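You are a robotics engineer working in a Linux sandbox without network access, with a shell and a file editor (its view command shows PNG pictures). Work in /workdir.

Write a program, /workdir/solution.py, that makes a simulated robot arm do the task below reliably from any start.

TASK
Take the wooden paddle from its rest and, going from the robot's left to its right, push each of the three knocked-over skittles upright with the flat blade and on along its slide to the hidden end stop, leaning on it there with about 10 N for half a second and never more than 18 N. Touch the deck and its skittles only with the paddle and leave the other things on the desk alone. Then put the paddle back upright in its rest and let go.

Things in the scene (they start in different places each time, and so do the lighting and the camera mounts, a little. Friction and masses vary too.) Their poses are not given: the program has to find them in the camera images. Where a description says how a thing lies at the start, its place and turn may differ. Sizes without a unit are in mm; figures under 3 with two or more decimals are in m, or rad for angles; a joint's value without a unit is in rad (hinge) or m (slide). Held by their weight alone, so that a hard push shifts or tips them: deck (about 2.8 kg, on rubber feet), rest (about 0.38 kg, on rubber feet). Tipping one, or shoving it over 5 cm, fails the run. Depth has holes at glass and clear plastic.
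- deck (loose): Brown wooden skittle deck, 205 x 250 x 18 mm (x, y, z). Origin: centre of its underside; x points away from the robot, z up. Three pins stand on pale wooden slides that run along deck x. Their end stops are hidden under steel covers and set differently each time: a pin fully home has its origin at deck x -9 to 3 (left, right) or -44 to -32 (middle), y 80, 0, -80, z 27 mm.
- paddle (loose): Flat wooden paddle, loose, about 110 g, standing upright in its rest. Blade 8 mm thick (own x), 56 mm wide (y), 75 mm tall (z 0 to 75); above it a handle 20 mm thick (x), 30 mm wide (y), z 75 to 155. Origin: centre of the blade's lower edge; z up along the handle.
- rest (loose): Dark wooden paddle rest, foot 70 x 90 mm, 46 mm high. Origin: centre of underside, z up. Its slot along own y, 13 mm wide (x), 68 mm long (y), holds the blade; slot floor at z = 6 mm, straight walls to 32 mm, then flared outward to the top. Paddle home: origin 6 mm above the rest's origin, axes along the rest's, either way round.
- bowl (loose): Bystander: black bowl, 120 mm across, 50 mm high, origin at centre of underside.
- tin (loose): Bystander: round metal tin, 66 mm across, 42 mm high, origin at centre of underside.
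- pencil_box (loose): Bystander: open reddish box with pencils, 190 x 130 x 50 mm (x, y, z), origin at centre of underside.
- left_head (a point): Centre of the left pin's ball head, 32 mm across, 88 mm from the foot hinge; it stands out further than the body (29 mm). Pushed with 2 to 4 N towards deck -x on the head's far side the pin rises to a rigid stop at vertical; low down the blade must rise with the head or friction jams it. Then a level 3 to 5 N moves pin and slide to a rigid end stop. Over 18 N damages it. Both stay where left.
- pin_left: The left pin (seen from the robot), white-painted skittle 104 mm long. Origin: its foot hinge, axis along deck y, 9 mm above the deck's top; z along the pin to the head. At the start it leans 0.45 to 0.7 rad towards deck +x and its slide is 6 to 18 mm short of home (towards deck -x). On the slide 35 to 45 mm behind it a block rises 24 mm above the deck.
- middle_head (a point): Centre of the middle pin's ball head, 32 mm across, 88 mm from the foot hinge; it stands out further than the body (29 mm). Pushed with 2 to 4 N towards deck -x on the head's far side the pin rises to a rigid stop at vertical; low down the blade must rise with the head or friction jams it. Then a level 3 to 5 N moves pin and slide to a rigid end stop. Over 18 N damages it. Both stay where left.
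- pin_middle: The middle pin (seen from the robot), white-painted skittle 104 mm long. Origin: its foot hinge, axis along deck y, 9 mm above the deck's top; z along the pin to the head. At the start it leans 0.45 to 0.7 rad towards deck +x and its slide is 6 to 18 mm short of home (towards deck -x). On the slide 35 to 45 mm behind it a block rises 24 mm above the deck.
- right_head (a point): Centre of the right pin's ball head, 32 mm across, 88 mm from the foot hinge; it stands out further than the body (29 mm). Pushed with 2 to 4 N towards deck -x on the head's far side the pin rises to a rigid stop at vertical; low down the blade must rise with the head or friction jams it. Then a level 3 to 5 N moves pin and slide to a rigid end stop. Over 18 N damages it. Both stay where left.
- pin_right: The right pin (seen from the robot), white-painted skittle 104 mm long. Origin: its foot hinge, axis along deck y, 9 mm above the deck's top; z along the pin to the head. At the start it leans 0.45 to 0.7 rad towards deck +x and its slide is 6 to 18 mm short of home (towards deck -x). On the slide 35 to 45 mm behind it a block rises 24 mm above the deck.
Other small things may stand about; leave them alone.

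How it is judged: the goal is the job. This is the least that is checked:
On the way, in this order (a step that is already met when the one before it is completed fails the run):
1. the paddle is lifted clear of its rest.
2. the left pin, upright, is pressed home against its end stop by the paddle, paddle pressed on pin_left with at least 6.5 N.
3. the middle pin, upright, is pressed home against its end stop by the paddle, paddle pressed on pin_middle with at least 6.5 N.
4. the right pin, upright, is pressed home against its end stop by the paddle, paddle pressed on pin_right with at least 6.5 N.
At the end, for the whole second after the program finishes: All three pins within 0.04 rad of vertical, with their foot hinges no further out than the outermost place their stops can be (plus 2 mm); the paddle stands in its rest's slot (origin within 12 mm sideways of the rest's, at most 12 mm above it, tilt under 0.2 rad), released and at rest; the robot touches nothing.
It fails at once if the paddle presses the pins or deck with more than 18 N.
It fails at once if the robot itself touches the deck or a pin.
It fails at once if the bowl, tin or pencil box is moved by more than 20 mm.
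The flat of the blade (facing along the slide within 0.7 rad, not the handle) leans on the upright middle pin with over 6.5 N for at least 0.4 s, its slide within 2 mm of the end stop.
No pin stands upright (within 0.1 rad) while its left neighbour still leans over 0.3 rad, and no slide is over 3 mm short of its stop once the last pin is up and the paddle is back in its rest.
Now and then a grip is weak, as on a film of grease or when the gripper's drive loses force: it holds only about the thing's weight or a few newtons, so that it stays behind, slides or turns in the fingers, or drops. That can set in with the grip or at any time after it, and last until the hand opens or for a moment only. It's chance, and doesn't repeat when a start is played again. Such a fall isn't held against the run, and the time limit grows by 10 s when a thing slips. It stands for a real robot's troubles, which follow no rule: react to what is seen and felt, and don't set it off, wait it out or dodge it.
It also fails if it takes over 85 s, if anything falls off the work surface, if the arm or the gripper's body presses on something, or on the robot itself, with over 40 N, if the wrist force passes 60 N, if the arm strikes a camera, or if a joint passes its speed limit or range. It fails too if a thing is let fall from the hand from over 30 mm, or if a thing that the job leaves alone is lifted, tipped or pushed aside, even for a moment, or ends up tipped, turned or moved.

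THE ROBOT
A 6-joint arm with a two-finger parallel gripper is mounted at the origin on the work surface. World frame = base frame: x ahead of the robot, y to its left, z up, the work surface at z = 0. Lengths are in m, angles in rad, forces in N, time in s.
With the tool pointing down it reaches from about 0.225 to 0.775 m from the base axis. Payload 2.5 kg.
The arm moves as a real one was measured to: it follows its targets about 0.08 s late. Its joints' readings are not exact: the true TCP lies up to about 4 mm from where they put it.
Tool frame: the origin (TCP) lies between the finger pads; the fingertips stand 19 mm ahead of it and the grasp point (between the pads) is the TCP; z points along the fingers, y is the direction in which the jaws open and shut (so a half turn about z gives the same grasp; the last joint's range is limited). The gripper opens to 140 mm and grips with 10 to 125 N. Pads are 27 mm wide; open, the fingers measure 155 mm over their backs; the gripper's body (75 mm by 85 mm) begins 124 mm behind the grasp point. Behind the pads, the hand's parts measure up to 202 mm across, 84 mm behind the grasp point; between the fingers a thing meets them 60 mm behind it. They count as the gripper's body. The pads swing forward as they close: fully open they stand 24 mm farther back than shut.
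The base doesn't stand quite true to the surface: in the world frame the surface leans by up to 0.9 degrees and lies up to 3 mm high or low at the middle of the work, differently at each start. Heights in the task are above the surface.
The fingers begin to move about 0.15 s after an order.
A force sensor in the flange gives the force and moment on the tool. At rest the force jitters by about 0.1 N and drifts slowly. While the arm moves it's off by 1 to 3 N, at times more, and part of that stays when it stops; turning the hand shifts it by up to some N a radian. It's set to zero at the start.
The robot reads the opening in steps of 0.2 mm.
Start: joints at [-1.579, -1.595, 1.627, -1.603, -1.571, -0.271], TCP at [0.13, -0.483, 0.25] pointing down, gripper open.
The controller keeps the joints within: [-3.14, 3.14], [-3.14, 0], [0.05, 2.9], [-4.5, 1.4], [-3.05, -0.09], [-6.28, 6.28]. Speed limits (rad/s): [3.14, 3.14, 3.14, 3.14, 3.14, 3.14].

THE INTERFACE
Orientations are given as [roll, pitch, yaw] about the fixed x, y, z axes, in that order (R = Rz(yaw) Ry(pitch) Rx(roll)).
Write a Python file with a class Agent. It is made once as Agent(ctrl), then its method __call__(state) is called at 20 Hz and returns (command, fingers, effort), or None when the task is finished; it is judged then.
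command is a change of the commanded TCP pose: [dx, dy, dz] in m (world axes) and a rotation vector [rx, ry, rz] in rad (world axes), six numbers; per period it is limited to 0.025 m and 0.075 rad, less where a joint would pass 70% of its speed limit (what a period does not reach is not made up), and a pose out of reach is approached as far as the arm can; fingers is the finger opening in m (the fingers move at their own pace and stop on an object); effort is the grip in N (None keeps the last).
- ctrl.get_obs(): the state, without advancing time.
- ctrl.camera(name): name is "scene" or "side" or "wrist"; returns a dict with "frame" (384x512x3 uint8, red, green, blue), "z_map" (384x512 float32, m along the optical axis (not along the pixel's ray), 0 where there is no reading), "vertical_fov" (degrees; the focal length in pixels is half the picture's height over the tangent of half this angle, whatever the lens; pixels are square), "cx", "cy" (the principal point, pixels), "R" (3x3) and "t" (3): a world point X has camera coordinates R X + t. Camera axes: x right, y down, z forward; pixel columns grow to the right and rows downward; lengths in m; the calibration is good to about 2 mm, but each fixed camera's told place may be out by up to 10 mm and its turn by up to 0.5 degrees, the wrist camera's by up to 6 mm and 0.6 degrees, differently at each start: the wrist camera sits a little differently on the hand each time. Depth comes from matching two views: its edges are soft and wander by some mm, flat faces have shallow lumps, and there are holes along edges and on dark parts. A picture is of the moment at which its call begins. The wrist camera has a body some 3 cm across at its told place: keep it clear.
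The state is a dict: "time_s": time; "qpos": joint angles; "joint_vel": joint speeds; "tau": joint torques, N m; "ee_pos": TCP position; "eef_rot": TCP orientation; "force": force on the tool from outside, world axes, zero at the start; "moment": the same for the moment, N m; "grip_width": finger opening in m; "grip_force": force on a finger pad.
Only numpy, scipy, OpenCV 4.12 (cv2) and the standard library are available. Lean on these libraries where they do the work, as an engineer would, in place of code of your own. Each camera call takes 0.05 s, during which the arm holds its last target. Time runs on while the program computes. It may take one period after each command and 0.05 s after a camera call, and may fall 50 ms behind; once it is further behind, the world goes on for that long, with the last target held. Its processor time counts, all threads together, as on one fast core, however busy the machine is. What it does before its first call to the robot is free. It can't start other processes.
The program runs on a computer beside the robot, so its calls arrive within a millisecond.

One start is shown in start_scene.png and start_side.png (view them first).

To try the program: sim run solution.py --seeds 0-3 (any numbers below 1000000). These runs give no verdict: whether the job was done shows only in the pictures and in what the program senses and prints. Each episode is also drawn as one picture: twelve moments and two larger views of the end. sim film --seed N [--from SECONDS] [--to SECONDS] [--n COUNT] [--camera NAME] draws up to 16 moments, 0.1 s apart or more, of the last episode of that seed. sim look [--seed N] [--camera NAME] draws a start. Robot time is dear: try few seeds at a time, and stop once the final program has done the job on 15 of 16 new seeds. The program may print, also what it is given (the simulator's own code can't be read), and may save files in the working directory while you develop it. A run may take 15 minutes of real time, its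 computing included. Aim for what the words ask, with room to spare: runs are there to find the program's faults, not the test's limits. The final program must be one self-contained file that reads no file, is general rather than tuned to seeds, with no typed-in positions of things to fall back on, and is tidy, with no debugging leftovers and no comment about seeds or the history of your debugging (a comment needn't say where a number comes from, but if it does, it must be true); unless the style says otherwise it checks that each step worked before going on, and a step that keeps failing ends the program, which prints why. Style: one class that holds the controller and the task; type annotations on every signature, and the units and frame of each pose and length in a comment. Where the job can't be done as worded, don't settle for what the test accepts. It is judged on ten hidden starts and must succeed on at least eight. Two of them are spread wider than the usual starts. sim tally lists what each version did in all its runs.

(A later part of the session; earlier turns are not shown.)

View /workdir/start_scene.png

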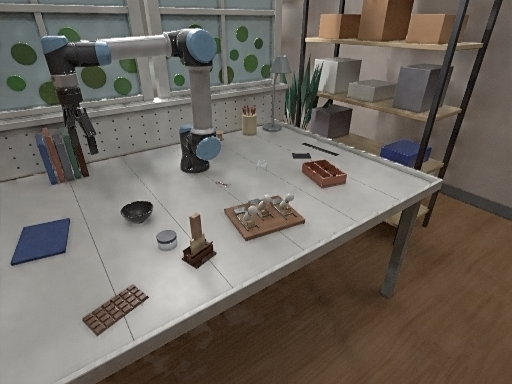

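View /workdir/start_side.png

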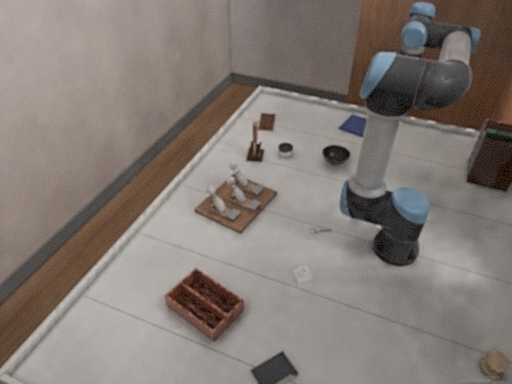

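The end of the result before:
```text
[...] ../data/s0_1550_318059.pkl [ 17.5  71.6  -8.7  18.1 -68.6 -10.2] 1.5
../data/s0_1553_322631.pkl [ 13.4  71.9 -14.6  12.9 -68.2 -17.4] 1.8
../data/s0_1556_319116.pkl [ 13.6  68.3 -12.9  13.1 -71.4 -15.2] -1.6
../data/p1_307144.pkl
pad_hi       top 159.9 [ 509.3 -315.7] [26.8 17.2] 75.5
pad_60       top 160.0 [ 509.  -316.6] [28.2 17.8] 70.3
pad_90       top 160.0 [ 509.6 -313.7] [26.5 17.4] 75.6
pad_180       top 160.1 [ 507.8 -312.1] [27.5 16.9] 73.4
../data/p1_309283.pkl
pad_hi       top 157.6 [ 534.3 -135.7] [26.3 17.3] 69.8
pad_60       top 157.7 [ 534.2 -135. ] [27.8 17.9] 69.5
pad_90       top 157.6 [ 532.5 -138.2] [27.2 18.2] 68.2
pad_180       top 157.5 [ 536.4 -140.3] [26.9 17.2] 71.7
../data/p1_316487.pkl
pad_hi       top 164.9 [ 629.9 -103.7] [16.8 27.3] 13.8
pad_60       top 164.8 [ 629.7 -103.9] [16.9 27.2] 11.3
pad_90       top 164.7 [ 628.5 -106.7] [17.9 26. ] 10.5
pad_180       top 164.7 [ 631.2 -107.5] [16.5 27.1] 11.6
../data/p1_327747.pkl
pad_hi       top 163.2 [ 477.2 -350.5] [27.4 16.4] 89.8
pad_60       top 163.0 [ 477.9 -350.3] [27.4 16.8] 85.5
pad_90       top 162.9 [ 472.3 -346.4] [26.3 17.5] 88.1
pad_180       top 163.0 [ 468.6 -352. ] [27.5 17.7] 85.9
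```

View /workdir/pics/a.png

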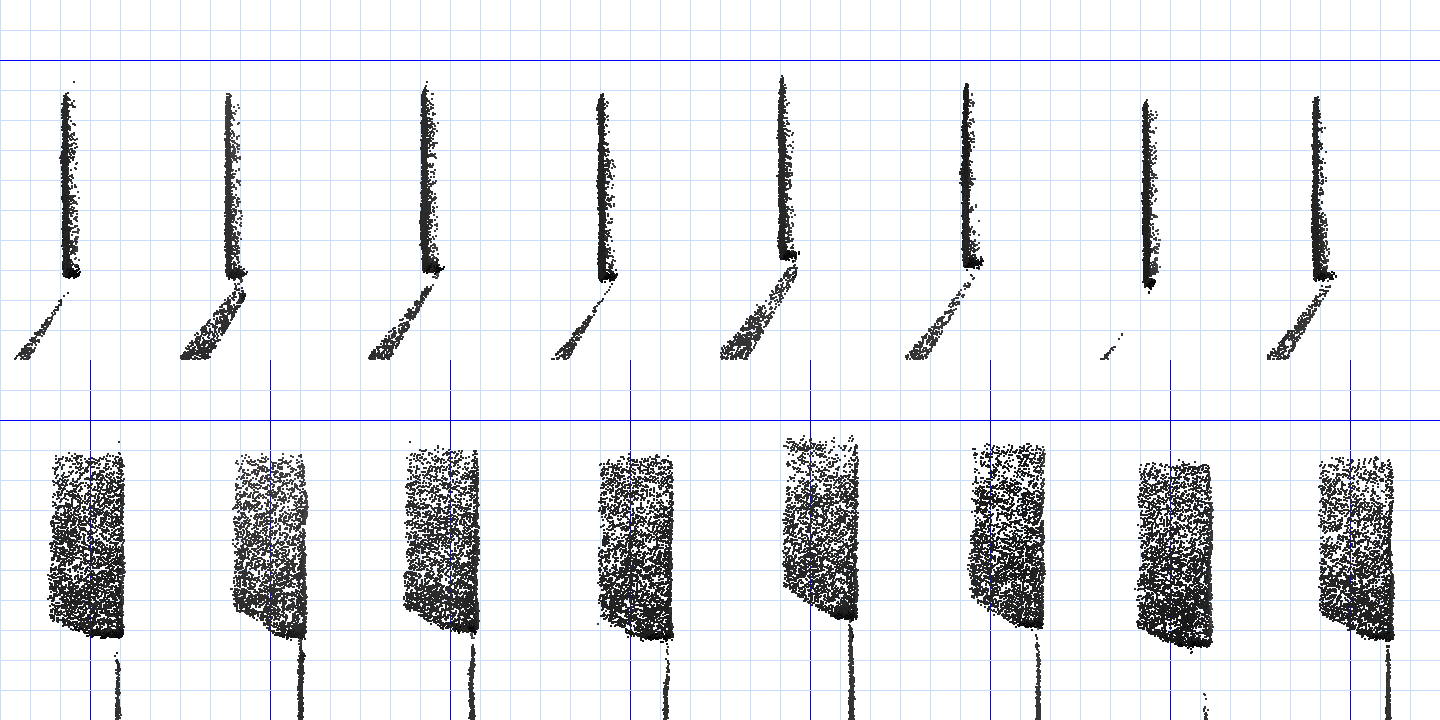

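```bash
cd /workdir; cat > solution.py <<'E'
"""Stand three skittles up with a paddle, press them home, and put the paddle back.

Lengths are in m, angles in rad, forces in N, times in s. A pose is a 4x4 matrix that takes
points from the thing's own frame to the world frame, unless its comment names another frame.
A "height" is measured from the work surface. The paddle and its rest are the same either way
round; their frames are chosen with x pointing along the deck's x, away from the robot.
"""
from typing import Any, Generator, Optional, Sequence

import cv2
import numpy as np
from scipy import ndimage
from scipy.optimize import least_squares
from scipy.spatial import cKDTree
from scipy.spatial.transform import Rotation

Array = np.ndarray
Action = tuple[Array, float, float]  # TCP step (m and rad, world), opening (m), grip (N)
Steps = Generator[Action, None, Any]  # a piece of the task, run one control period at a time


class Agent:
    """The controller and the task, written as one generator that yields an action per period.

    A step that is disturbed (a slip, an unexpected touch, a failed check) raises
    InterruptedError, and the task recovers and tries again. RuntimeError ends the program.
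    """

    PERIOD = 0.05  # s
    MAX_SETBACKS = 7

    # Hand.
    FLANGE_TO_TCP = 0.225  # m, along tool z
    PAD_EDGE_X = 0.013  # m, tool frame: the pads' edge on the camera's side
    PAD_TIP_Z = -0.0123  # m, tool frame: where the fully open pads end in the depth picture
    WIDE, READY, LOOSE = 0.14, 0.05, 0.034  # m, finger openings
    GRIP = 80.0  # N

    # Paddle: blade and handle as boxes (centre, half size), m, paddle frame.
    PADDLE = np.array([[0, 0, 0.0375, 0.004, 0.028, 0.0375], [0, 0, 0.115, 0.010, 0.015, 0.040]])
    PADDLE_LENGTH = 0.155  # m
    BLADE_FACE = 0.004  # m, paddle frame x
    # Pose of the TCP in the paddle frame: a deep grasp with the jaws across the handle's flats,
    # so that the push is carried by the pads' faces and not by friction.
    GRASP = np.array([[0, -1, 0, 0], [-1, 0, 0, 0], [0, 0, -1, 0.103], [0, 0, 0, 1.0]])
    CARRY_HEIGHT = 0.056  # m, of the blade's edge: over the rest, yet low enough to catch a slip

    # Rest: m, rest frame.
    SLOT_FLOOR, REST_TOP, REST_END = 0.006, 0.046, 0.044

    # Deck and pins: m, deck frame.
    DECK_SIZE = np.array([0.205, 0.250, 0.018])
    PIN_NAMES = ("left", "middle", "right")
    PIN_Y = (0.08, 0.0, -0.08)
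    HOME_X = ((-0.009, 0.003), (-0.044, -0.032), (-0.009, 0.003))  # hinge at its end stop
    HINGE_Z, BLOCK_TOP = 0.027, 0.042
    PIN_LENGTH, HEAD_RADIUS = 0.088, 0.016  # hinge to head centre; ball
    MIN_SLIDE = 0.006  # the least that a slide starts short of home

    # Push.
    CONTACT_Z = 0.046  # m, paddle frame: where the upright head meets the blade
    LEAN_FORCE, ABORT_FORCE = 10.0, 14.5  # N
    LEAN_TIME = 0.6  # s
    RAISE_SPEED = 0.03  # m/s
    LEAN_GAIN = 0.0012  # m/s per N short of LEAN_FORCE

    def __init__(self, ctrl: Any) -> None:
        self._ctrl = ctrl
        self._state = ctrl.get_obs()
        self._target = self._tcp()  # commanded TCP pose
        self._opening = self.WIDE  # m, commanded
        self._eye = np.eye(4)  # pose of the wrist camera in the tool frame
        self._surface = np.zeros(3)  # the work surface is z = a x + b y + c (m, world)
        self._clutter = np.empty((0, 3))  # points on top of the bystanders (m, world)
        self._deck = np.eye(4)  # pose
        self._rest = np.eye(4)  # pose
        self._heads = np.zeros((3, 3))  # centres of the pins' heads (m, deck frame)
        self._grip = np.linalg.inv(self.GRASP)  # pose of the paddle in the tool frame
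        self._grip_pixels = np.empty(0, int)  # wrist camera pixels that show the held paddle
        self._grip_depths = np.empty(0)  # m, their depths when the grip was last measured
        self._script = self._task()

    def __call__(self, state: dict[str, Any]) -> Optional[Action]:
        self._state = state
        try:
            return next(self._script, None)
        except RuntimeError as reason:
            self._say(f"giving up: {reason}")
            return None

    def _say(self, message: str) -> None:
        print(f"[{self._state['time_s']:5.1f} s] {message}")

    # ------------------------------------------------------------------ the task

    def _task(self) -> Steps:
        self._calibrate_wrist_camera()
        deck_hint, paddle_hint, far_view = self._survey()
        deck_view = yield from self._inspect_deck(deck_hint)
        rest_view = yield from self._inspect_rest(paddle_hint)
        self._map_clutter(np.vstack([deck_view, rest_view]), far_view)
        yield from self._grasp_standing(self._rest @ self._pose([0, 0, self.SLOT_FLOOR]))
        yield from self._lift()
        for pin in range(3):
            yield from self._send_pin_home(pin)
        yield from self._put_back()
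        self._say("done")

    def _grasp_standing(self, paddle: Array) -> Steps:
        """Close the hand on the upright paddle at pose `paddle`."""
        grasp = paddle @ self.GRASP
        self._opening = self.READY
        yield from self._move(self._raised(grasp, 0.08), 0.2)
        yield from self._move(grasp, 0.12)
        yield from self._fingers(0.0)
        if not self._measure_grip():
            raise InterruptedError("the fingers closed without the paddle")

    def _lift(self) -> Steps:
        yield from self._move(self._raised(self._target, 0.07), 0.1, watch=True)
        yield from self._settle()
        self._measure_grip()
        self._say("paddle lifted")

    def _send_pin_home(self, pin: int) -> Steps:
        """Raise one pin, lean on it at its end stop, back off and check the result."""
        path = self._push_path(pin)
        start = self._deck @ self._pose([path[-1, 0], self.PIN_Y[pin], path[-1, 1]])
        yield from self._carry_to(start)
        yield from self._move(self._tcp_for(start), 0.1, watch=True)
        yield from self._settle()
        stop_x = yield from self._push(pin, path)
        self._heads[pin] = [stop_x, self.PIN_Y[pin], self.HINGE_Z + self.PIN_LENGTH]
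        yield from self._move(self._pose(self._deck[:3, 0] * 0.015) @ self._target, 0.08)
        yield from self._settle()
        self._check_grip()
        head = self._fit_head(self._view(), pin)
        if head is None:
            raise InterruptedError(f"the {self.PIN_NAMES[pin]} pin cannot be seen")
        self._heads[pin] = head
        self._say(f"{self.PIN_NAMES[pin]} pin at {head.round(4)}, felt {stop_x:.4f}")

    def _push_path(self, pin: int) -> Array:
        """The path of the paddle's origin as rows of (x, z) (m, deck frame), from its end."""
        hinge_x, lean = self._hinge(pin)
        head_x = np.arange(self.HOME_X[pin][0] - 0.012, self._heads[pin, 0] + 0.012, 0.001)
        angle = np.arcsin(np.clip((head_x - hinge_x) / self.PIN_LENGTH, 0, np.sin(lean)))
        # Climbing a little more steeply than the head makes friction help instead of jam.
        drop = np.cumsum(1.15 * np.tan(angle)) * 0.001
        z = self.HINGE_Z + self.PIN_LENGTH - self.CONTACT_Z - drop
        return np.c_[head_x + self.HEAD_RADIUS + self.BLADE_FACE, z]

    def _hinge(self, pin: int) -> tuple[float, float]:
        """A pin's hinge x (m, deck frame) and lean (rad), from where its head was last seen."""
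        x, _, z = self._heads[pin]
        lean = np.arccos(np.clip((z - self.HINGE_Z) / self.PIN_LENGTH, 0, 1))
        return x - self.PIN_LENGTH * np.sin(lean), lean

    def _push(self, pin: int, path: Array) -> Steps:
        """Follow `path` to the end stop and lean there. Returns the head's x (m, deck frame)."""
        standoff = self.HEAD_RADIUS + self.BLADE_FACE  # m, head centre to paddle origin
        slow_x = min(self._hinge(pin)[0] - self.MIN_SLIDE, self.HOME_X[pin][1]) + standoff + 0.006
        zero = yield from self._tare()
        x, leaned = path[-1, 0], 0.0
        for tick in range(300):
            force = self._blade_force(zero, self.CONTACT_Z) @ self._deck[:3, 0]
            leaned = leaned + self.PERIOD if abs(force - self.LEAN_FORCE) < 1.2 else 0.0
            if leaned > self.LEAN_TIME:
                self._say(f"leaned with {force:.1f} N")
                return x - standoff
            if force > self.ABORT_FORCE or x < path[0, 0]:
                break
            speed = self.LEAN_GAIN * (self.LEAN_FORCE - force)
            if x > slow_x and force < 6.0:
                speed = min(self.RAISE_SPEED, 0.006 * (tick + 1))
            x -= speed * self.PERIOD
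            paddle = self._deck @ self._pose([x, self.PIN_Y[pin], np.interp(x, *path.T)])
            yield self._command(self._tcp_for(paddle))
        yield from self._move(self._pose(self._deck[:3, 0] * 0.015) @ self._target, 0.08)
        raise InterruptedError("no steady lean")

    def _put_back(self) -> Steps:
        home = self._rest @ self._pose([0, 0, self.SLOT_FLOOR])
        yield from self._carry_to(home)
        yield from self._settle()
        self._measure_grip()
        rest = self._fit_rest(self._view(), self._rest)
        if rest is not None:
            self._say(f"rest moved {(rest[:3,3]-self._rest[:3,3]).round(4)} {self._yaw(rest)-self._yaw(self._rest):.3f}")
            self._rest = rest
        home = self._rest @ self._pose([0, 0, self.SLOT_FLOOR])
        yield from self._move(self._tcp_for(self._raised(home, 0.045)), 0.1)
        yield from self._move(self._tcp_for(self._raised(home, 0.008)), 0.06)
        yield from self._touch_down(0.014)
        self._say(f"down at {((self._target@self._grip)[:3,3]-home[:3,3]).round(4)}")
        yield from self._fingers(self.READY)
        yield from self._move(self._raised(self._target, 0.11), 0.2)
        yield from self._settle()
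        top = self._find_handle_top(self._view(), self._rest[:2, 3])
        self._say(f"top {(top[:3,3]-home[:3,3]).round(4)}")

    def _touch_down(self, reach: float) -> Steps:
        """Lower the hand by at most `reach` (m) until the paddle is felt to stand."""
        zero = yield from self._tare()
        for _ in range(round(reach / 0.0004)):
            yield self._command(self._raised(self._target, -0.0004))
            if self._state["force"][2] - zero[2] > 3.0:
                return

    def _carry_to(self, goal: Array) -> Steps:
        """Carry the paddle, low and round the far side of the pins, to above pose `goal`."""
        to_deck = np.linalg.inv(self._deck)
        here = (to_deck @ self._target @ self._grip)[:2, 3]  # m, deck frame, like the corners
        there = (to_deck @ goal)[:2, 3]
        low, high = sorted([here[1], there[1]])
        passed = [x for x, y, _ in self._heads if low - 0.055 < y < high + 0.055]
        corners = []
        if passed and high - low > 0.01:
            lane = max(passed) + self.HEAD_RADIUS + self.BLADE_FACE + 0.012
            for x, y in (here, there):
                if x < lane - 0.004 or abs(y) > 0.145:
                    corners.append([lane, np.clip(y, -0.145, 0.145)])
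        stops = [self._deck @ self._pose([x, y, 0]) for x, y in corners] + [goal]
        for stop in stops:
            stop = stop.copy()
            stop[2, 3] = self._surface_z(stop[:2, 3]) + self.CARRY_HEIGHT
            yield from self._move(self._tcp_for(stop), 0.2, watch=True)

    # ------------------------------------------------------------------ motion and force

    def _command(self, pose: Array) -> Action:
        """The action that moves the commanded TCP to `pose`."""
        turn = Rotation.from_matrix(pose[:3, :3] @ self._target[:3, :3].T).as_rotvec()
        step = np.r_[pose[:3, 3] - self._target[:3, 3], turn]
        self._target = pose
        return step, self._opening, self.GRIP

    def _move(self, goal: Array, speed: float, watch: bool = False) -> Steps:
        """Move the TCP smoothly to pose `goal` at a peak `speed` (m/s).

        With `watch`, a picture after every step checks that the paddle has not slipped.
        """
        start = self._target
        shift = goal[:3, 3] - start[:3, 3]
        angles = self._hand_angles(start)
        turn = self._hand_angles(goal) - angles
        distance = np.linalg.norm(shift)
        if distance < 0.0003 and np.linalg.norm(turn) < 0.003:
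            return
        period = self.PERIOD * (2 if watch else 1)
        cruise = max(distance / speed, np.linalg.norm(turn) / 0.065 * period)  # s at peak speed
        ramp = np.hanning(round(min(0.5, 2 * cruise + 0.15) / period) + 2)[1:-1]
        profile = np.convolve(np.ones(int(np.ceil(cruise / period))), ramp)
        for share in np.cumsum(profile) / profile.sum():
            rotation = self._hand_rotation(angles + share * turn)
            yield self._command(self._pose(start[:3, 3] + share * shift, rotation))
            if watch:
                self._check_grip()

    @staticmethod
    def _hand_rotation(angles: Array) -> Rotation:
        """Orientation from (yaw, pitch, roll) (rad); zero is down with the camera to the right."""
        return Rotation.from_euler("ZYX", angles + [-np.pi / 2, 0, np.pi])

    @staticmethod
    def _hand_angles(pose: Array) -> Array:
        """Inverse of _hand_rotation. Moving in these angles never winds the last joint up."""
        angles = Rotation.from_matrix(pose[:3, :3]).as_euler("ZYX") - [-np.pi / 2, 0, np.pi]
        return (angles + np.pi) % (2 * np.pi) - np.pi

    def _settle(self) -> Steps:
        """Wait until the arm has caught up with its target."""
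        for _ in range(10):
            yield self._command(self._target)
            if np.linalg.norm(self._state["ee_pos"] - self._target[:3, 3]) < 0.0002:
                return

    def _fingers(self, opening: float) -> Steps:
        """Order the fingers to `opening` (m) and wait until they stop."""
        self._opening = opening
        widths = []
        while len(widths) < 7 or (np.ptp(widths[-3:]) > 0.0003 and len(widths) < 50):
            yield self._command(self._target)
            widths.append(self._state["grip_width"])

    def _wrench(self) -> Array:
        """Force (N) and moment about the flange (N m), world axes."""
        return np.r_[self._state["force"], self._state["moment"]]

    def _tare(self) -> Steps:
        """Hold still for a moment. Returns the mean wrench."""
        samples = []
        for _ in range(3):
            yield self._command(self._target)
            samples.append(self._wrench())
        return np.mean(samples, axis=0)

    def _blade_force(self, zero: Array, z: float) -> Array:
        """Sideways force (N, world) on the paddle at `z` (m, paddle frame), from the moment.

        The long lever makes this far less noisy than the force reading.
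        """
        lever = self._target[:3, :3] @ ((self._grip @ [0, 0, z, 1])[:3] + [0, 0, self.FLANGE_TO_TCP])
        return np.cross((self._wrench() - zero)[3:], lever) / (lever @ lever)

    # ------------------------------------------------------------------ seeing

    def _camera_points(self, picture: dict[str, Any], roughness: float) -> tuple[Array, Array]:
        """Points (m, camera frame) and their flat pixel indices, without smeared edges."""
        depth = picture["z_map"]
        spread = cv2.morphologyEx(depth, cv2.MORPH_GRADIENT, np.ones((3, 3), np.uint8))
        pixels = np.flatnonzero((depth > 0) & (spread < roughness * depth))
        row, column = np.divmod(pixels, depth.shape[1])
        focal = depth.shape[0] / 2 / np.tan(np.radians(picture["vertical_fov"]) / 2)
        rays = np.c_[(column - picture["cx"]) / focal, (row - picture["cy"]) / focal, np.ones(len(row))]
        return rays * depth.ravel()[pixels, None], pixels

    def _camera_pose(self, picture: dict[str, Any]) -> Array:
        return np.linalg.inv(self._pose(picture["t"], Rotation.from_matrix(picture["R"])))

    def _calibrate_wrist_camera(self) -> None:
        """Correct the wrist camera's told place so that it sees the open pads where they are."""
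        picture = self._ctrl.camera("wrist")
        self._eye = np.linalg.inv(self._tcp()) @ self._camera_pose(picture)
        points = self._apply(self._eye, self._camera_points(picture, 0.02)[0])  # m, tool frame
        errors = []
        for face_y in np.array([0.5, -0.5]) * self._state["grip_width"]:
            pad = points[(np.abs(points - [0, face_y, -0.02]) < [0.025, 0.02, 0.03]).all(axis=1)]
            if len(pad) < 200:
                self._say("a finger pad cannot be seen; the wrist camera stays uncorrected")
                return
            edge_x = np.percentile(pad[:, 0], 97)
            face = pad[np.abs(pad[:, 0] - edge_x + 0.0125) < 0.0075]
            errors.append([edge_x - self.PAD_EDGE_X, np.median(face[:, 1]) - face_y,
                           np.percentile(pad[:, 2], 99.5) - self.PAD_TIP_Z])
        self._eye[:3, 3] -= np.mean(errors, axis=0)

    def _view(self) -> Array:
        """What the wrist camera sees beyond the fingertips, as points (m, world)."""
        points = self._apply(self._eye, self._camera_points(self._ctrl.camera("wrist"), 0.025)[0])
        return self._apply(self._tcp(), points[points[:, 2] > 0.024])

    def _fit_surface(self, points: Array) -> None:
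        """Take the work surface from the dominant level plane in `points` (m, world)."""
        points = points[np.abs(points[:, 2]) < 0.035][::15]
        design = np.c_[points[:, :2], np.ones(len(points))]
        flat = points[:, 2] < np.percentile(points[:, 2], 30) + 0.008
        for tolerance in (0.006, 0.004, 0.003, 0.003):  # m
            self._surface = np.linalg.lstsq(design[flat], points[flat, 2], rcond=None)[0]
            flat = np.abs(design @ self._surface - points[:, 2]) < tolerance

    def _surface_z(self, xy: Array) -> Array:
        """World z (m) of the work surface at `xy` (m, world)."""
        return xy @ self._surface[:2] + self._surface[2]

    def _heights(self, points: Array) -> Array:
        return points[:, 2] - self._surface_z(points[:, :2])

    def _fixed_view(self) -> Array:
        """What the fixed cameras see in front of the robot: rows of world x, y and height (m)."""
        surface, views = self._surface, []
        for name in ("scene", "side"):
            picture = self._ctrl.camera(name)
            points = self._apply(self._camera_pose(picture), self._camera_points(picture, 0.1)[0])
            radius = np.hypot(points[:, 0], points[:, 1])
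            points = points[(points[:, 0] > 0.22) & (radius < 0.85) & (np.abs(points[:, 2]) < 0.22)]
            self._fit_surface(points)
            views.append(np.c_[points[:, :2], self._heights(points)])
        self._surface = surface
        return np.vstack(views)

    def _survey(self) -> tuple[Array, Array, Array]:
        """Rough xy (m, world) of the pins and of the paddle, and the fixed cameras' view."""
        view = self._fixed_view()
        handle = view[(view[:, 2] > 0.13) & (view[:, 2] < 0.175), :2]
        paddle = self._densest(handle, 0.03, "paddle")
        heads = view[(view[:, 2] > 0.07) & (view[:, 2] < 0.125), :2]
        heads = heads[np.linalg.norm(heads - paddle, axis=1) > 0.07]
        return self._densest(heads, 0.13, "pins"), paddle, view

    @staticmethod
    def _densest(xy: Array, radius: float, name: str) -> Array:
        """Centre (m) of the largest group of points `xy` (m) that fits within `radius` (m)."""
        if len(xy) < 5:
            raise RuntimeError(f"the fixed cameras do not show the {name}")
        groups = cKDTree(xy).query_ball_point(xy[::max(1, len(xy) // 200)], radius)
        return xy[max(groups, key=len)].mean(axis=0)

    def _look_at(self, xy: Array, z: float) -> Steps:
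        """Bring the TCP, pointing down, to `xy`, `z` (m, world). Returns the view from there."""
        yield from self._move(self._pose([*xy, z], self._hand_rotation(np.zeros(3))), 0.4)
        yield from self._settle()
        view = self._view()
        self._fit_surface(view)
        return view

    def _inspect_deck(self, hint: Array) -> Steps:
        """Measure the deck and the pins from above `hint` (m, world xy). Returns the view."""
        centre = hint * (1 - 0.035 / np.linalg.norm(hint))  # the heads lean away from the robot
        for z in (0.25, 0.3, 0.35):  # m, world
            view = yield from self._look_at(centre + [0, 0.02], z)
            top = self._largest_patch(view[np.abs(self._heights(view) - self.DECK_SIZE[2]) < 0.004])
            if len(top) < 2000:
                continue
            centre, size, yaw = self._rectangle(top[:, :2])
            self._deck = self._level_pose([*centre, self._surface_z(centre)], yaw)
            heads = [self._fit_head(view, pin) for pin in range(3)]
            self._say(f"deck {centre.round(4)} {size.round(4)} {yaw:.3f} {np.round(heads,4).tolist()}")
            if np.abs(size - self.DECK_SIZE[:2]).max() < 0.012 and all(h is not None for h in heads):
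                self._heads = np.array(heads)
                return view
        raise RuntimeError("the deck and its three pins cannot be made out")

    @staticmethod
    def _largest_patch(points: Array) -> Array:
        """Those of `points` (m) that form the largest solid patch when seen from above."""
        if len(points) == 0:
            return points
        cells = tuple(((points[:, :2] - points[:, :2].min(axis=0)) / 0.003).astype(int).T)
        grid = np.zeros(np.max(cells, axis=1) + 1, bool)
        grid[cells] = True
        labels = ndimage.label(ndimage.binary_opening(grid, np.ones((3, 3))))[0][cells]
        return points[labels == np.bincount(labels[labels > 0], minlength=2).argmax()]

    @staticmethod
    def _rectangle(xy: Array, yaw_hint: Optional[float] = None) -> tuple[Array, Array, float]:
        """Centre (m), size (m) and yaw (rad) of the tightest rectangle round `xy` (m, world).

        Its x axis is the one nearest `yaw_hint`, or else the short side, away from the robot.
        """
        centre, size, degrees = cv2.minAreaRect(xy.astype(np.float32))
        yaws = np.radians(degrees) + np.arange(-2, 2) * np.pi / 2
        if yaw_hint is None:
            score = np.cos(yaws - np.arctan2(centre[1], centre[0]) / 2)
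            score[int(size[0] < size[1])::2] = -np.inf
        else:
            score = np.cos(yaws - yaw_hint)
        best = score.argmax()
        return np.array(centre), np.roll(size, best % 2), yaws[best]

    def _fit_head(self, view: Array, pin: int) -> Optional[Array]:
        """Centre (m, deck frame) of a pin's head in `view` (m, world)."""
        points = self._apply(np.linalg.inv(self._deck), view)
        points = points[(np.abs(points - [0.02, self.PIN_Y[pin], 0.11]) < [0.09, 0.022, 0.027]).all(axis=1)]
        if self._opening < self.LOOSE:
            to_paddle = np.linalg.inv(self._tcp() @ self._grip) @ self._deck
            points = points[self._distance(self._apply(to_paddle, points), self.PADDLE) > 0.006]
        if len(points) < 100:
            return None
        cap = points[points[:, 2] > np.percentile(points[:, 2], 98) - 0.012]
        fit = least_squares(lambda centre: np.linalg.norm(cap - centre, axis=1) - self.HEAD_RADIUS,
                            np.median(cap, axis=0) - [0, 0, 0.012], loss="cauchy", f_scale=0.001)
        return fit.x if np.median(np.abs(fit.fun)) < 0.0012 else None

    def _inspect_rest(self, hint: Array) -> Steps:
        """Measure the rest from above `hint` (m, world xy). Returns the view."""
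        for z in (0.23, 0.27, 0.31):  # m, world
            view = yield from self._look_at(hint, z)
            top = self._find_handle_top(view, hint)
            if top is None:
                continue
            hint = top[:2, 3]
            rest = self._fit_rest(view, self._level_pose([*hint, self._surface_z(hint)], self._yaw(top)))
            if rest is not None:
                self._say(f"rest {rest[:3,3].round(4)} {self._yaw(rest):.3f} top {(top[:3,3]-rest[:3,3]).round(4)} {self._yaw(top):.3f}")
                self._rest = rest
                return view
        raise RuntimeError("the paddle in its rest cannot be made out")

    def _find_handle_top(self, view: Array, near: Array) -> Optional[Array]:
        """Pose of the standing paddle's top face in `view` (m, world), close to xy `near` (m)."""
        points = view[(np.linalg.norm(view[:, :2] - near, axis=1) < 0.06) & (self._heights(view) > 0.14)]
        if len(points) < 100:
            return None
        face = points[points[:, 2] > np.percentile(points[:, 2], 90) - 0.004]
        centre, size, yaw = self._rectangle(face[:, :2])
        if np.abs(size - [0.018, 0.028]).max() > 0.007:
            return None
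        return self._level_pose([*centre, np.median(face[:, 2])], yaw)

    def _fit_rest(self, view: Array, guess: Array) -> Optional[Array]:
        """Pose of the rest, from the two ridges beside its slot and their near ends."""
        points = self._apply(np.linalg.inv(guess), view)
        points = points[(np.abs(points - [0, 0, self.REST_TOP - 0.001]) < [0.036, 0.058, 0.004]).all(axis=1)]
        points = points[np.abs(points[:, 0]) > 0.009]
        if len(points) < 100:
            return None
        gaps = cKDTree(points).query(points, 12)[0][:, -1]
        ridges = self._apply(guess, points[gaps < 0.003])
        if len(ridges) < 100:
            return None
        centre, size, yaw = self._rectangle(ridges[:, :2], self._yaw(guess))
        self._say(f"ridges {size.round(4)}")
        if not (0.04 < size[0] < 0.052 and 0.03 < size[1] < 0.096):
            return None
        rest = self._level_pose([*centre, guess[2, 3]], yaw)
        return rest @ self._pose([0, self.REST_END - size[1] / 2, 0])

    def _map_clutter(self, near_view: Array, far_view: Array) -> None:
        self._fit_surface(near_view)

    def _fit_paddle(self, points: Array, guess: Array, free: Sequence[int]) -> tuple[Array, int]:
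        """Paddle pose that fits `points` (m, the frame of `guess`), and how many lie on it.

        `free` picks which of x, y, z and the turns about them (paddle frame) may change.
        """
        pivot = self._pose([0, 0, self.PADDLE_LENGTH])
        local = self._apply(np.linalg.inv(guess), points)
        near = local[self._distance(local, self.PADDLE) < 0.02]
        near = near[::len(near) // 400 + 1]

        def change(values: Array) -> Array:
            twist = np.zeros(6)
            twist[list(free)] = values
            return pivot @ self._pose(twist[:3], Rotation.from_rotvec(twist[3:] * 10)) @ np.linalg.inv(pivot)

        def misfit(values: Array) -> Array:
            return np.r_[self._distance(self._apply(change(values), near), self.PADDLE), 0.02 * values]

        best = change(least_squares(misfit, np.zeros(len(free)), loss="cauchy", f_scale=0.001,
                                    max_nfev=25, ftol=1e-4, gtol=None).x)
        count = np.sum(np.abs(self._distance(self._apply(best, local), self.PADDLE)) < 0.0015)
        return guess @ np.linalg.inv(best), int(count)

    def _measure_grip(self) -> bool:
        """Measure how the paddle sits between the fingers; False if it is not there."""
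        if self._state["grip_width"] < 0.012:
            return False
        picture = self._ctrl.camera("wrist")
        points, pixels = self._camera_points(picture, 0.04)
        points = self._apply(self._eye, points)  # m, tool frame
        between = (np.abs(points - [0, 0, 0.055]) < [0.1, 0.007, 0.12]).all(axis=1)
        points, pixels = points[between], pixels[between]
        grip, count = self._fit_paddle(points, self._grip, (1, 2, 3))
        on_paddle = np.abs(self._distance(self._apply(np.linalg.inv(grip), points), self.PADDLE)) < 0.0015
        self._grip, self._grip_pixels = grip, pixels[on_paddle]
        self._grip_depths = picture["z_map"].ravel()[self._grip_pixels]
        off = self.GRASP @ grip
        self._say(f"grip {off[:3,3].round(4)} {Rotation.from_matrix(off[:3,:3]).as_rotvec().round(3)} n={count} w={self._state['grip_width']} f={self._state['grip_force']:.0f}")
        return count > 200

    def _check_grip(self) -> None:
        """Take a picture and interrupt the step if the paddle has moved in the hand."""
        depths = self._ctrl.camera("wrist")["z_map"].ravel()[self._grip_pixels]
        self.slip = np.percentile(np.abs(depths - self._grip_depths), [50, 75])

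    # ------------------------------------------------------------------ geometry

    def _tcp(self) -> Array:
        """Measured TCP pose."""
        return self._pose(self._state["ee_pos"], Rotation.from_euler("xyz", self._state["eef_rot"]))

    def _tcp_for(self, paddle: Array) -> Array:
        """The TCP pose that puts the held paddle at pose `paddle`."""
        return paddle @ np.linalg.inv(self._grip)

    @staticmethod
    def _pose(position: Sequence[float], rotation: Optional[Rotation] = None) -> Array:
        pose = np.eye(4)
        pose[:3, 3] = position
        if rotation is not None:
            pose[:3, :3] = rotation.as_matrix()
        return pose

    def _level_pose(self, position: Sequence[float], yaw: float) -> Array:
        return self._pose(position, Rotation.from_euler("z", yaw))

    def _raised(self, pose: Array, rise: float) -> Array:
        """`pose` shifted by `rise` (m) along world z."""
        return self._pose([0, 0, rise]) @ pose

    @staticmethod
    def _yaw(pose: Array) -> float:
        return float(np.arctan2(pose[1, 0], pose[0, 0]))

    @staticmethod
    def _apply(pose: Array, points: Array) -> Array:
        return points @ pose[:3, :3].T + pose[:3, 3]

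    @staticmethod
    def _distance(points: Array, boxes: Array) -> Array:
        """Signed distance (m) from each point to the nearest of `boxes` (centre, half size)."""
        excess = np.abs(points[:, None] - boxes[:, :3]) - boxes[:, 3:]
        outside = np.linalg.norm(np.maximum(excess, 0), axis=2)
        return (outside + np.minimum(excess.max(axis=2), 0)).min(axis=1)
E
cat > dev/logged.py <<'E'
import sys,pickle,traceback,numpy as np
sys.path.insert(0,'/workdir')
import solution
class Spy:
    def __init__(s,c): s.c=c; s.pics=[]; s.key=None
    def get_obs(s): return s.c.get_obs()
    def camera(s,n):
        st=s.c.get_obs(); p=s.c.camera(n)
        if n=='scene' and s.key is None: s.key=int(abs(p['t'][0])*1e6)
        s.pics.append((n,st,p)); return p
class Agent(solution.Agent):
    def __init__(s,c):
        s.spy=Spy(c); s.log=[]; super().__init__(s.spy)
    def __call__(s,st):
        try: a=super().__call__(st)
        except Exception: traceback.print_exc(file=sys.stdout); a=None
        s.log.append(dict(st,target=s._target[:3,3].copy(),slip=getattr(s,'slip',np.zeros(2))))
        if a is None:
            print('key',s.spy.key)
            pickle.dump(dict(log=s.log,pics=s.spy.pics,deck=s._deck,rest=s._rest,eye=s._eye),open(f'/workdir/data/r_{s.spy.key}.pkl','wb'))
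        return a
E
time sim run dev/logged.py --seeds 0-1; df -h . | tail -1
```

```text
seed 0: stopped at 35.85 s: the program stopped with an error, or used up its computing time (35.85 s)
  peaks (forces smoothed over 0.04 s; joint_speed as a share of its limit): {'wrist_N': 8.38, 'joint_speed': 0.4}
  printed:
    Traceback (most recent call last):
      File "/workdir/dev/logged.py", line 20, in __call__
        pickle.dump(dict(log=s.log,pics=s.spy.pics,deck=s._deck,rest=s._rest,eye=s._eye),open(f'/workdir/data/r_{s.spy.key}.pkl','wb'))
        ~~~~~~~~~~~^^^^^^^^^^^^^^^^^^^^^^^^^^^^^^^^^^^^^^^^^^^^^^^^^^^^^^^^^^^^^^^^^^^^^^^^^^^^^^^^^^^^^^^^^^^^^^^^^^^^^^^^^^^^^^^^^^^^
    OSError: [Errno 27] File too large
    [  2.3 s] deck [0.4729 0.0373] [0.2059 0.2504] -0.274 [[0.0458, 0.0804, 0.1028], [0.0233, 0.0, 0.0992], [0.0499, -0.0794, 0.1061]]
    [  3.5 s] ridges [0.0448 0.0864]
    [  3.5 s] rest [ 0.6312 -0.1043  0.0026] 0.168 top [ 0.0006 -0.0016  0.1611] 0.197
    [  5.8 s] grip [0.     0.0008 0.    ] [0.007 0.    0.   ] n=4136 w=0.01932 f=78
    [  7.0 s] grip [ 0.      0.0011 -0.0024] [0.009 0.    0.   ] n=3866 w=0.01932 f=78
    [  7.0 s] paddle lifted
    [ 13.3 s] leaned with 10.0 N
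    [ 14.1 s] left pin at [-0.0056  0.0804  0.1158], felt -0.0093
    [ 21.8 s] leaned with 10.0 N
    [ 22.5 s] middle pin at [-0.0371  0.0003  0.1149], felt -0.0408
    [ 29.4 s] leaned with 10.0 N
    [ 30.1 s] right pin at [ 0.0005 -0.0793  0.1143], felt -0.0030
    [ 31.6 s] grip [ 0.      0.001  -0.0022] [0.008 0.    0.   ] n=3911 w=0.01909 f=79
    [ 31.6 s] ridges [0.0449 0.0585]
    [ 31.6 s] rest moved [ 0.0002 -0.0003  0.    ] -0.007
    [ 34.4 s] down at [ 0.     -0.     -0.0004]
    [ 35.8 s] top [ 0.0023 -0.0031  0.1552]
    [ 35.8 s] done
    key 316487
seed 1: stopped at 43.20 s: the program stopped with an error, or used up its computing time (43.2 s, 0.05 s of it while the program computed)
  peaks (forces smoothed over 0.04 s; joint_speed as a share of its limit): {'wrist_N': 9.85, 'joint_speed': 0.38}
  printed:
    Traceback (most recent call last):
      File "/workdir/dev/logged.py", line 20, in __call__
        pickle.dump(dict(log=s.log,pics=s.spy.pics,deck=s._deck,rest=s._rest,eye=s._eye),open(f'/workdir/data/r_{s.spy.key}.pkl','wb'))
        ~~~~~~~~~~~^^^^^^^^^^^^^^^^^^^^^^^^^^^^^^^^^^^^^^^^^^^^^^^^^^^^^^^^^^^^^^^^^^^^^^^^^^^^^^^^^^^^^^^^^^^^^^^^^^^^^^^^^^^^^^^^^^^^
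    OSError: [Errno 27] File too large
    [  2.8 s] deck [0.587  0.1635] [0.2056 0.2506] 0.256 [[0.052, 0.08, 0.1046], [0.0274, 0.0004, 0.103], [0.0497, -0.0795, 0.1005]]
    [  4.7 s] ridges [0.0453 0.0854]
    [  4.7 s] rest [ 0.4713 -0.3505  0.0005] -0.052 top [ 0.0027 -0.0017  0.1609] -0.063
    [  7.0 s] grip [ 0.     -0.0004 -0.0003] [-0.005  0.     0.   ] n=4261 w=0.01932 f=78
    [  8.2 s] grip [ 0.      0.     -0.0003] [-0.002  0.     0.   ] n=4192 w=0.01932 f=78
    [  8.2 s] paddle lifted
    [ 17.8 s] leaned with 10.0 N
    [ 18.6 s] left pin at [-0.0014  0.0809  0.115 ], felt -0.0046
    [ 26.7 s] leaned with 10.0 N
    [ 27.5 s] middle pin at [-0.0322  0.0011  0.1149], felt -0.0355
    [ 34.5 s] leaned with 10.0 N
    [ 35.3 s] right pin at [-0.004  -0.0785  0.1147], felt -0.0071
    [ 39.0 s] grip [ 0.     -0.0002 -0.0003] [-0.003  0.     0.   ] n=4177 w=0.01909 f=79
    [ 39.0 s] ridges [0.0447 0.0576]
    [ 39.0 s] rest moved [ 0.0003 -0.0006  0.    ] -0.007
    [ 41.7 s] down at [-0.      0.     -0.0008]
    [ 43.1 s] top [ 0.0039 -0.0014  0.1548]
    [ 43.1 s] done
    key 327747
seed 0 drawn, picture: /workdir/pics/film_14_0.png
seed 1 drawn, picture: /workdir/pics/film_14_1.png
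2 run
/dev/vda        252G  2.0G   80G   3% /

real	2m26.956s
user	0m0.078s
sys	0m0.007s
```

View /workdir/pics/film_14_0.png

```bash
cd /workdir; ls -la data | tail -3; rm data/r_*; python3 - <<'E'
s=open('dev/logged.py').read()
s=s.replace("        s.pics.append((n,st,p)); return p","""        if s.key is not None:
            d=f'/workdir/data/r_{s.key}'
            if s.n==0: shutil.rmtree(d,ignore_errors=True); os.makedirs(d)
            pickle.dump((n,st,p),open(f'{d}/{st["time_s"]:06.2f}_{n}.pkl','wb')); s.n+=1
        return p""").replace("s.pics=[];","s.n=0;").replace("pics=s.spy.pics,","").replace("import sys,","import os,shutil,sys,")
open('dev/logged.py','w').write(s)
E
time sim run dev/logged.py --seeds 2-5
```

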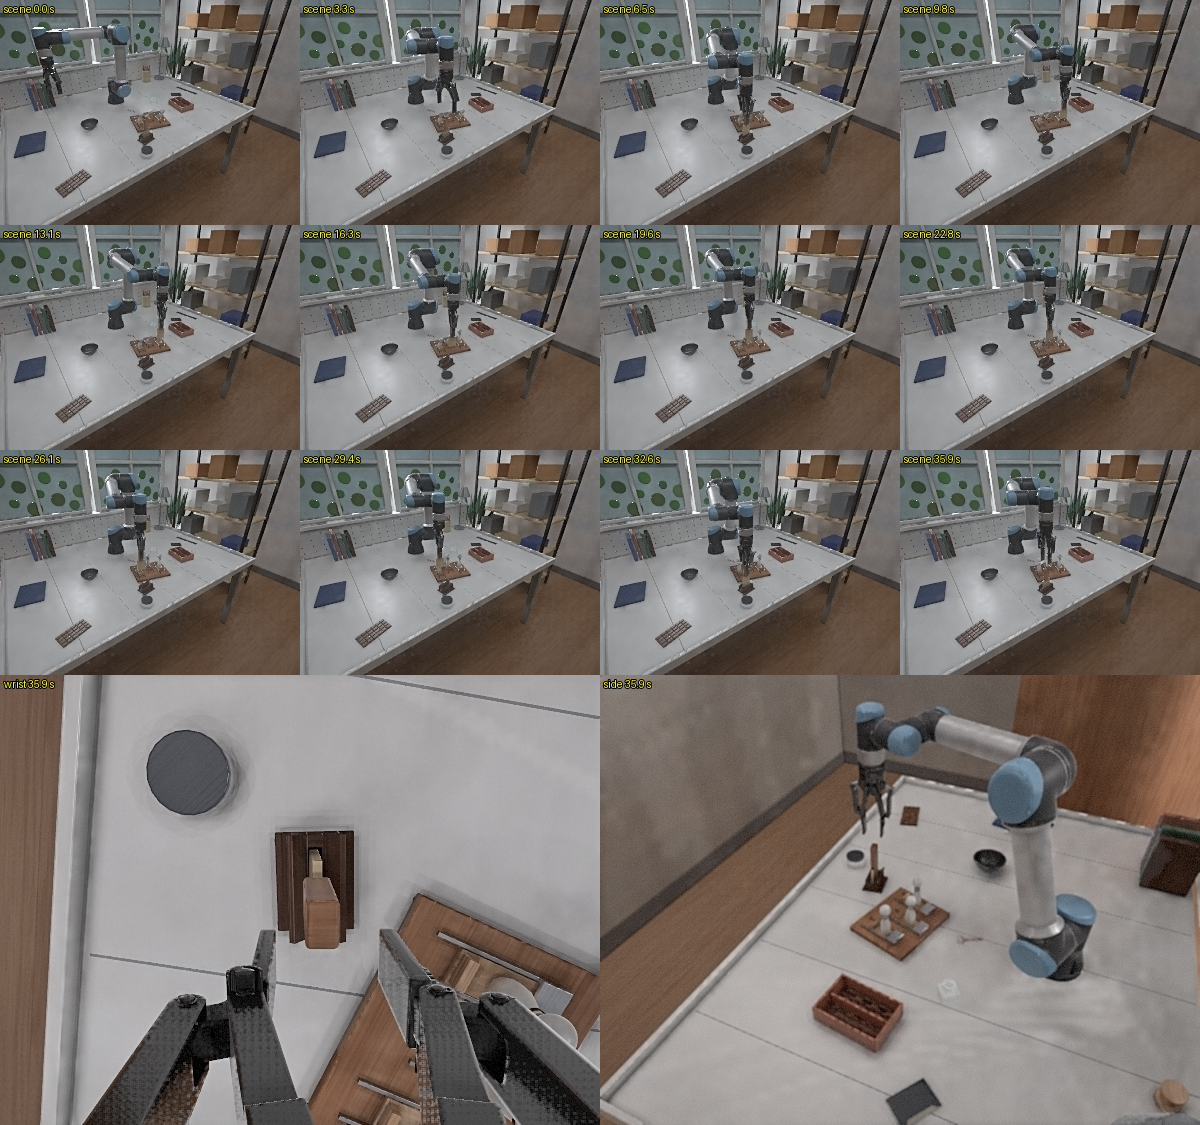

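```text
-rw-r--r-- 1 agent agent  4130491 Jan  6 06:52 s0_1550_318059.pkl
-rw-r--r-- 1 agent agent  4130491 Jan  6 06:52 s0_1553_322631.pkl
-rw-r--r-- 1 agent agent  4130491 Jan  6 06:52 s0_1556_319116.pkl
seed 2: ran (41.5 s)
  peaks (forces smoothed over 0.04 s; joint_speed as a share of its limit): {'wrist_N': 12.08, 'joint_speed': 0.36}
  printed:
    [  2.6 s] deck [0.5749 0.0936] [0.2064 0.2514] -0.236 [[0.0624, 0.0798, 0.0987], [0.0148, -0.0006, 0.1056], [0.0608, -0.0807, 0.1005]]
    [  3.8 s] ridges [0.0438 0.0863]
    [  3.8 s] rest [ 0.5344 -0.1365 -0.0034] -0.361 top [ 0.0015 -0.003   0.1614] -0.391
    [  6.2 s] grip [0.     0.0001 0.0007] [-0.003  0.     0.   ] n=4203 w=0.01932 f=78
    [  7.3 s] grip [0.     0.0002 0.0007] [-0.001  0.     0.   ] n=4018 w=0.01932 f=78
    [  7.3 s] paddle lifted
    [ 15.4 s] leaned with 10.0 N
    [ 16.2 s] left pin at [0.0016 0.0805 0.1166], felt -0.0012
    [ 24.3 s] leaned with 10.0 N
    [ 25.1 s] middle pin at [-0.0412  0.0005  0.1156], felt -0.0442
    [ 33.4 s] leaned with 10.0 N
    [ 34.2 s] right pin at [-0.0037 -0.0793  0.1147], felt -0.0065
    [ 36.0 s] grip [0.     0.0002 0.0006] [-0.002  0.     0.   ] n=4081 w=0.01909 f=79
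    [ 36.0 s] ridges [0.044  0.0586]
    [ 36.0 s] rest moved [0.0002 0.0003 0.    ] -0.002
    [ 38.7 s] down at [0. 0. 0.]
    [ 40.1 s] top [ 0.0013 -0.0022  0.1554]
    [ 40.1 s] done
    key 309283
seed 3: ran (43.75 s)
  peaks (forces smoothed over 0.04 s; joint_speed as a share of its limit): {'wrist_N': 8.13, 'joint_speed': 0.4}
  printed:
    [  2.5 s] deck [0.5082 0.1041] [0.2063 0.2511] 0.041 [[0.0463, 0.0802, 0.1064], [0.0287, 0.0002, 0.1025], [0.0515, -0.0805, 0.1018]]
    [  4.3 s] ridges [0.0449 0.085 ]
    [  4.3 s] rest [ 0.5117 -0.3128 -0.0043] -0.295 top [-0.002  -0.0022  0.1616] -0.278
    [  6.6 s] grip [ 0.     -0.0012  0.0011] [-0.001  0.     0.   ] n=4283 w=0.01932 f=78
    [  7.8 s] grip [0.     0.0001 0.0011] [0.009 0.    0.   ] n=4176 w=0.01932 f=78
    [  7.8 s] paddle lifted
    [ 16.5 s] leaned with 10.0 N
    [ 17.3 s] left pin at [-0.0037  0.0799  0.116 ], felt -0.0066
    [ 26.2 s] leaned with 10.0 N
    [ 26.9 s] middle pin at [-3.530e-02  1.000e-04  1.149e-01], felt -0.0382
    [ 34.8 s] leaned with 10.0 N
    [ 35.5 s] right pin at [-0.0069 -0.0795  0.1152], felt -0.0100
    [ 38.4 s] grip [ 0.     -0.0003  0.0011] [0.005 0.    0.   ] n=4196 w=0.01909 f=79
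    [ 38.4 s] ridges [0.0453 0.055 ]
    [ 38.4 s] rest moved [-0.0015 -0.      0.    ] 0.018
    [ 41.0 s] down at [0.     0.     0.0008]
    [ 42.4 s] top [-0.0264  0.0048  0.1535]
    [ 42.4 s] done
    key 307144
seed 4: ran (42.55 s, 0.1 s of it while the program computed)
  peaks (forces smoothed over 0.04 s; joint_speed as a share of its limit): {'wrist_N': 7.83, 'joint_speed': 0.35}
  printed:
    [  2.5 s] deck [0.5991 0.0182] [0.2073 0.2527] -0.234 [[0.0516, 0.0801, 0.1002], [0.0226, 0.0002, 0.1008], [0.0558, -0.0795, 0.1014]]
    [  4.0 s] ridges [0.0449 0.0865]
    [  4.0 s] rest [ 0.5083 -0.3177  0.0022] -0.248 top [ 0.0014 -0.0012  0.1617] -0.230
    [  6.2 s] grip [0.     0.0002 0.0012] [-0.008  0.     0.   ] n=3978 w=0.01932 f=78
    [  7.5 s] grip [0.     0.0003 0.0012] [-0.007  0.     0.   ] n=3866 w=0.01932 f=78
    [  7.5 s] paddle lifted
    [ 15.6 s] leaned with 10.0 N
    [ 16.4 s] left pin at [-0.0026  0.0802  0.1159], felt -0.0053
    [ 24.6 s] leaned with 10.0 N
    [ 25.3 s] middle pin at [-0.0393  0.0006  0.1162], felt -0.0422
    [ 34.0 s] leaned with 10.0 N
    [ 34.8 s] right pin at [-0.0083 -0.0793  0.1163], felt -0.0111
    [ 37.2 s] grip [0.     0.0009 0.0013] [-0.002  0.     0.   ] n=3881 w=0.01909 f=79
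    [ 37.2 s] ridges [0.0445 0.0553]
    [ 37.2 s] rest moved [-0.0004 -0.0001  0.    ] -0.004
    [ 39.8 s] down at [-0.      0.      0.0008]
    [ 41.2 s] top [ 0.0037 -0.0023  0.1559]
    [ 41.2 s] done
    key 312792
seed 5: ran (43.49 s, 0.09 s of it while the program computed)
  peaks (forces smoothed over 0.04 s; joint_speed as a share of its limit): {'wrist_N': 10.06, 'joint_speed': 0.41}
  printed:
    [  2.8 s] deck [0.5112 0.1956] [0.2054 0.2518] -0.127 [[0.047, 0.0801, 0.1033], [0.0171, -0.0003, 0.1049], [0.0681, -0.08, 0.0971]]
    [  4.8 s] ridges [0.0445 0.0869]
    [  4.8 s] rest [ 0.4088 -0.3339 -0.0055] -0.383 top [ 0.0003 -0.0031  0.1614] -0.357
    [  7.1 s] grip [0.     0.0003 0.0004] [0.004 0.    0.   ] n=3872 w=0.01932 f=78
    [  8.3 s] grip [0.     0.0011 0.0004] [0.011 0.    0.   ] n=3725 w=0.01932 f=78
    [  8.3 s] paddle lifted
    [ 17.7 s] leaned with 10.0 N
    [ 18.4 s] left pin at [-0.0052  0.0798  0.1167], felt -0.0083
    [ 24.8 s] leaned with 10.0 N
    [ 25.5 s] middle pin at [-0.0319 -0.0004  0.1153], felt -0.0345
    [ 33.9 s] leaned with 10.0 N
    [ 34.6 s] right pin at [-0.0027 -0.0798  0.1145], felt -0.0054
    [ 38.0 s] grip [0.     0.0012 0.0005] [0.011 0.    0.   ] n=3835 w=0.01909 f=79
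    [ 38.0 s] ridges [0.0451 0.0547]
    [ 38.0 s] rest moved [-0.0004 -0.0005  0.    ] 0.001
    [ 40.7 s] down at [ 0.  0. -0.]
    [ 42.1 s] top [ 0.0014 -0.005   0.1552]
    [ 42.1 s] done
    key 318059
seed 2 drawn, picture: /workdir/pics/film_18_2.png
seed 3 drawn, picture: /workdir/pics/film_18_3.png
seed 4 drawn, picture: /workdir/pics/film_18_4.png
seed 5 drawn, picture: /workdir/pics/film_18_5.png
4 run

real	2m41.050s
user	0m0.036s
sys	0m0.004s
```

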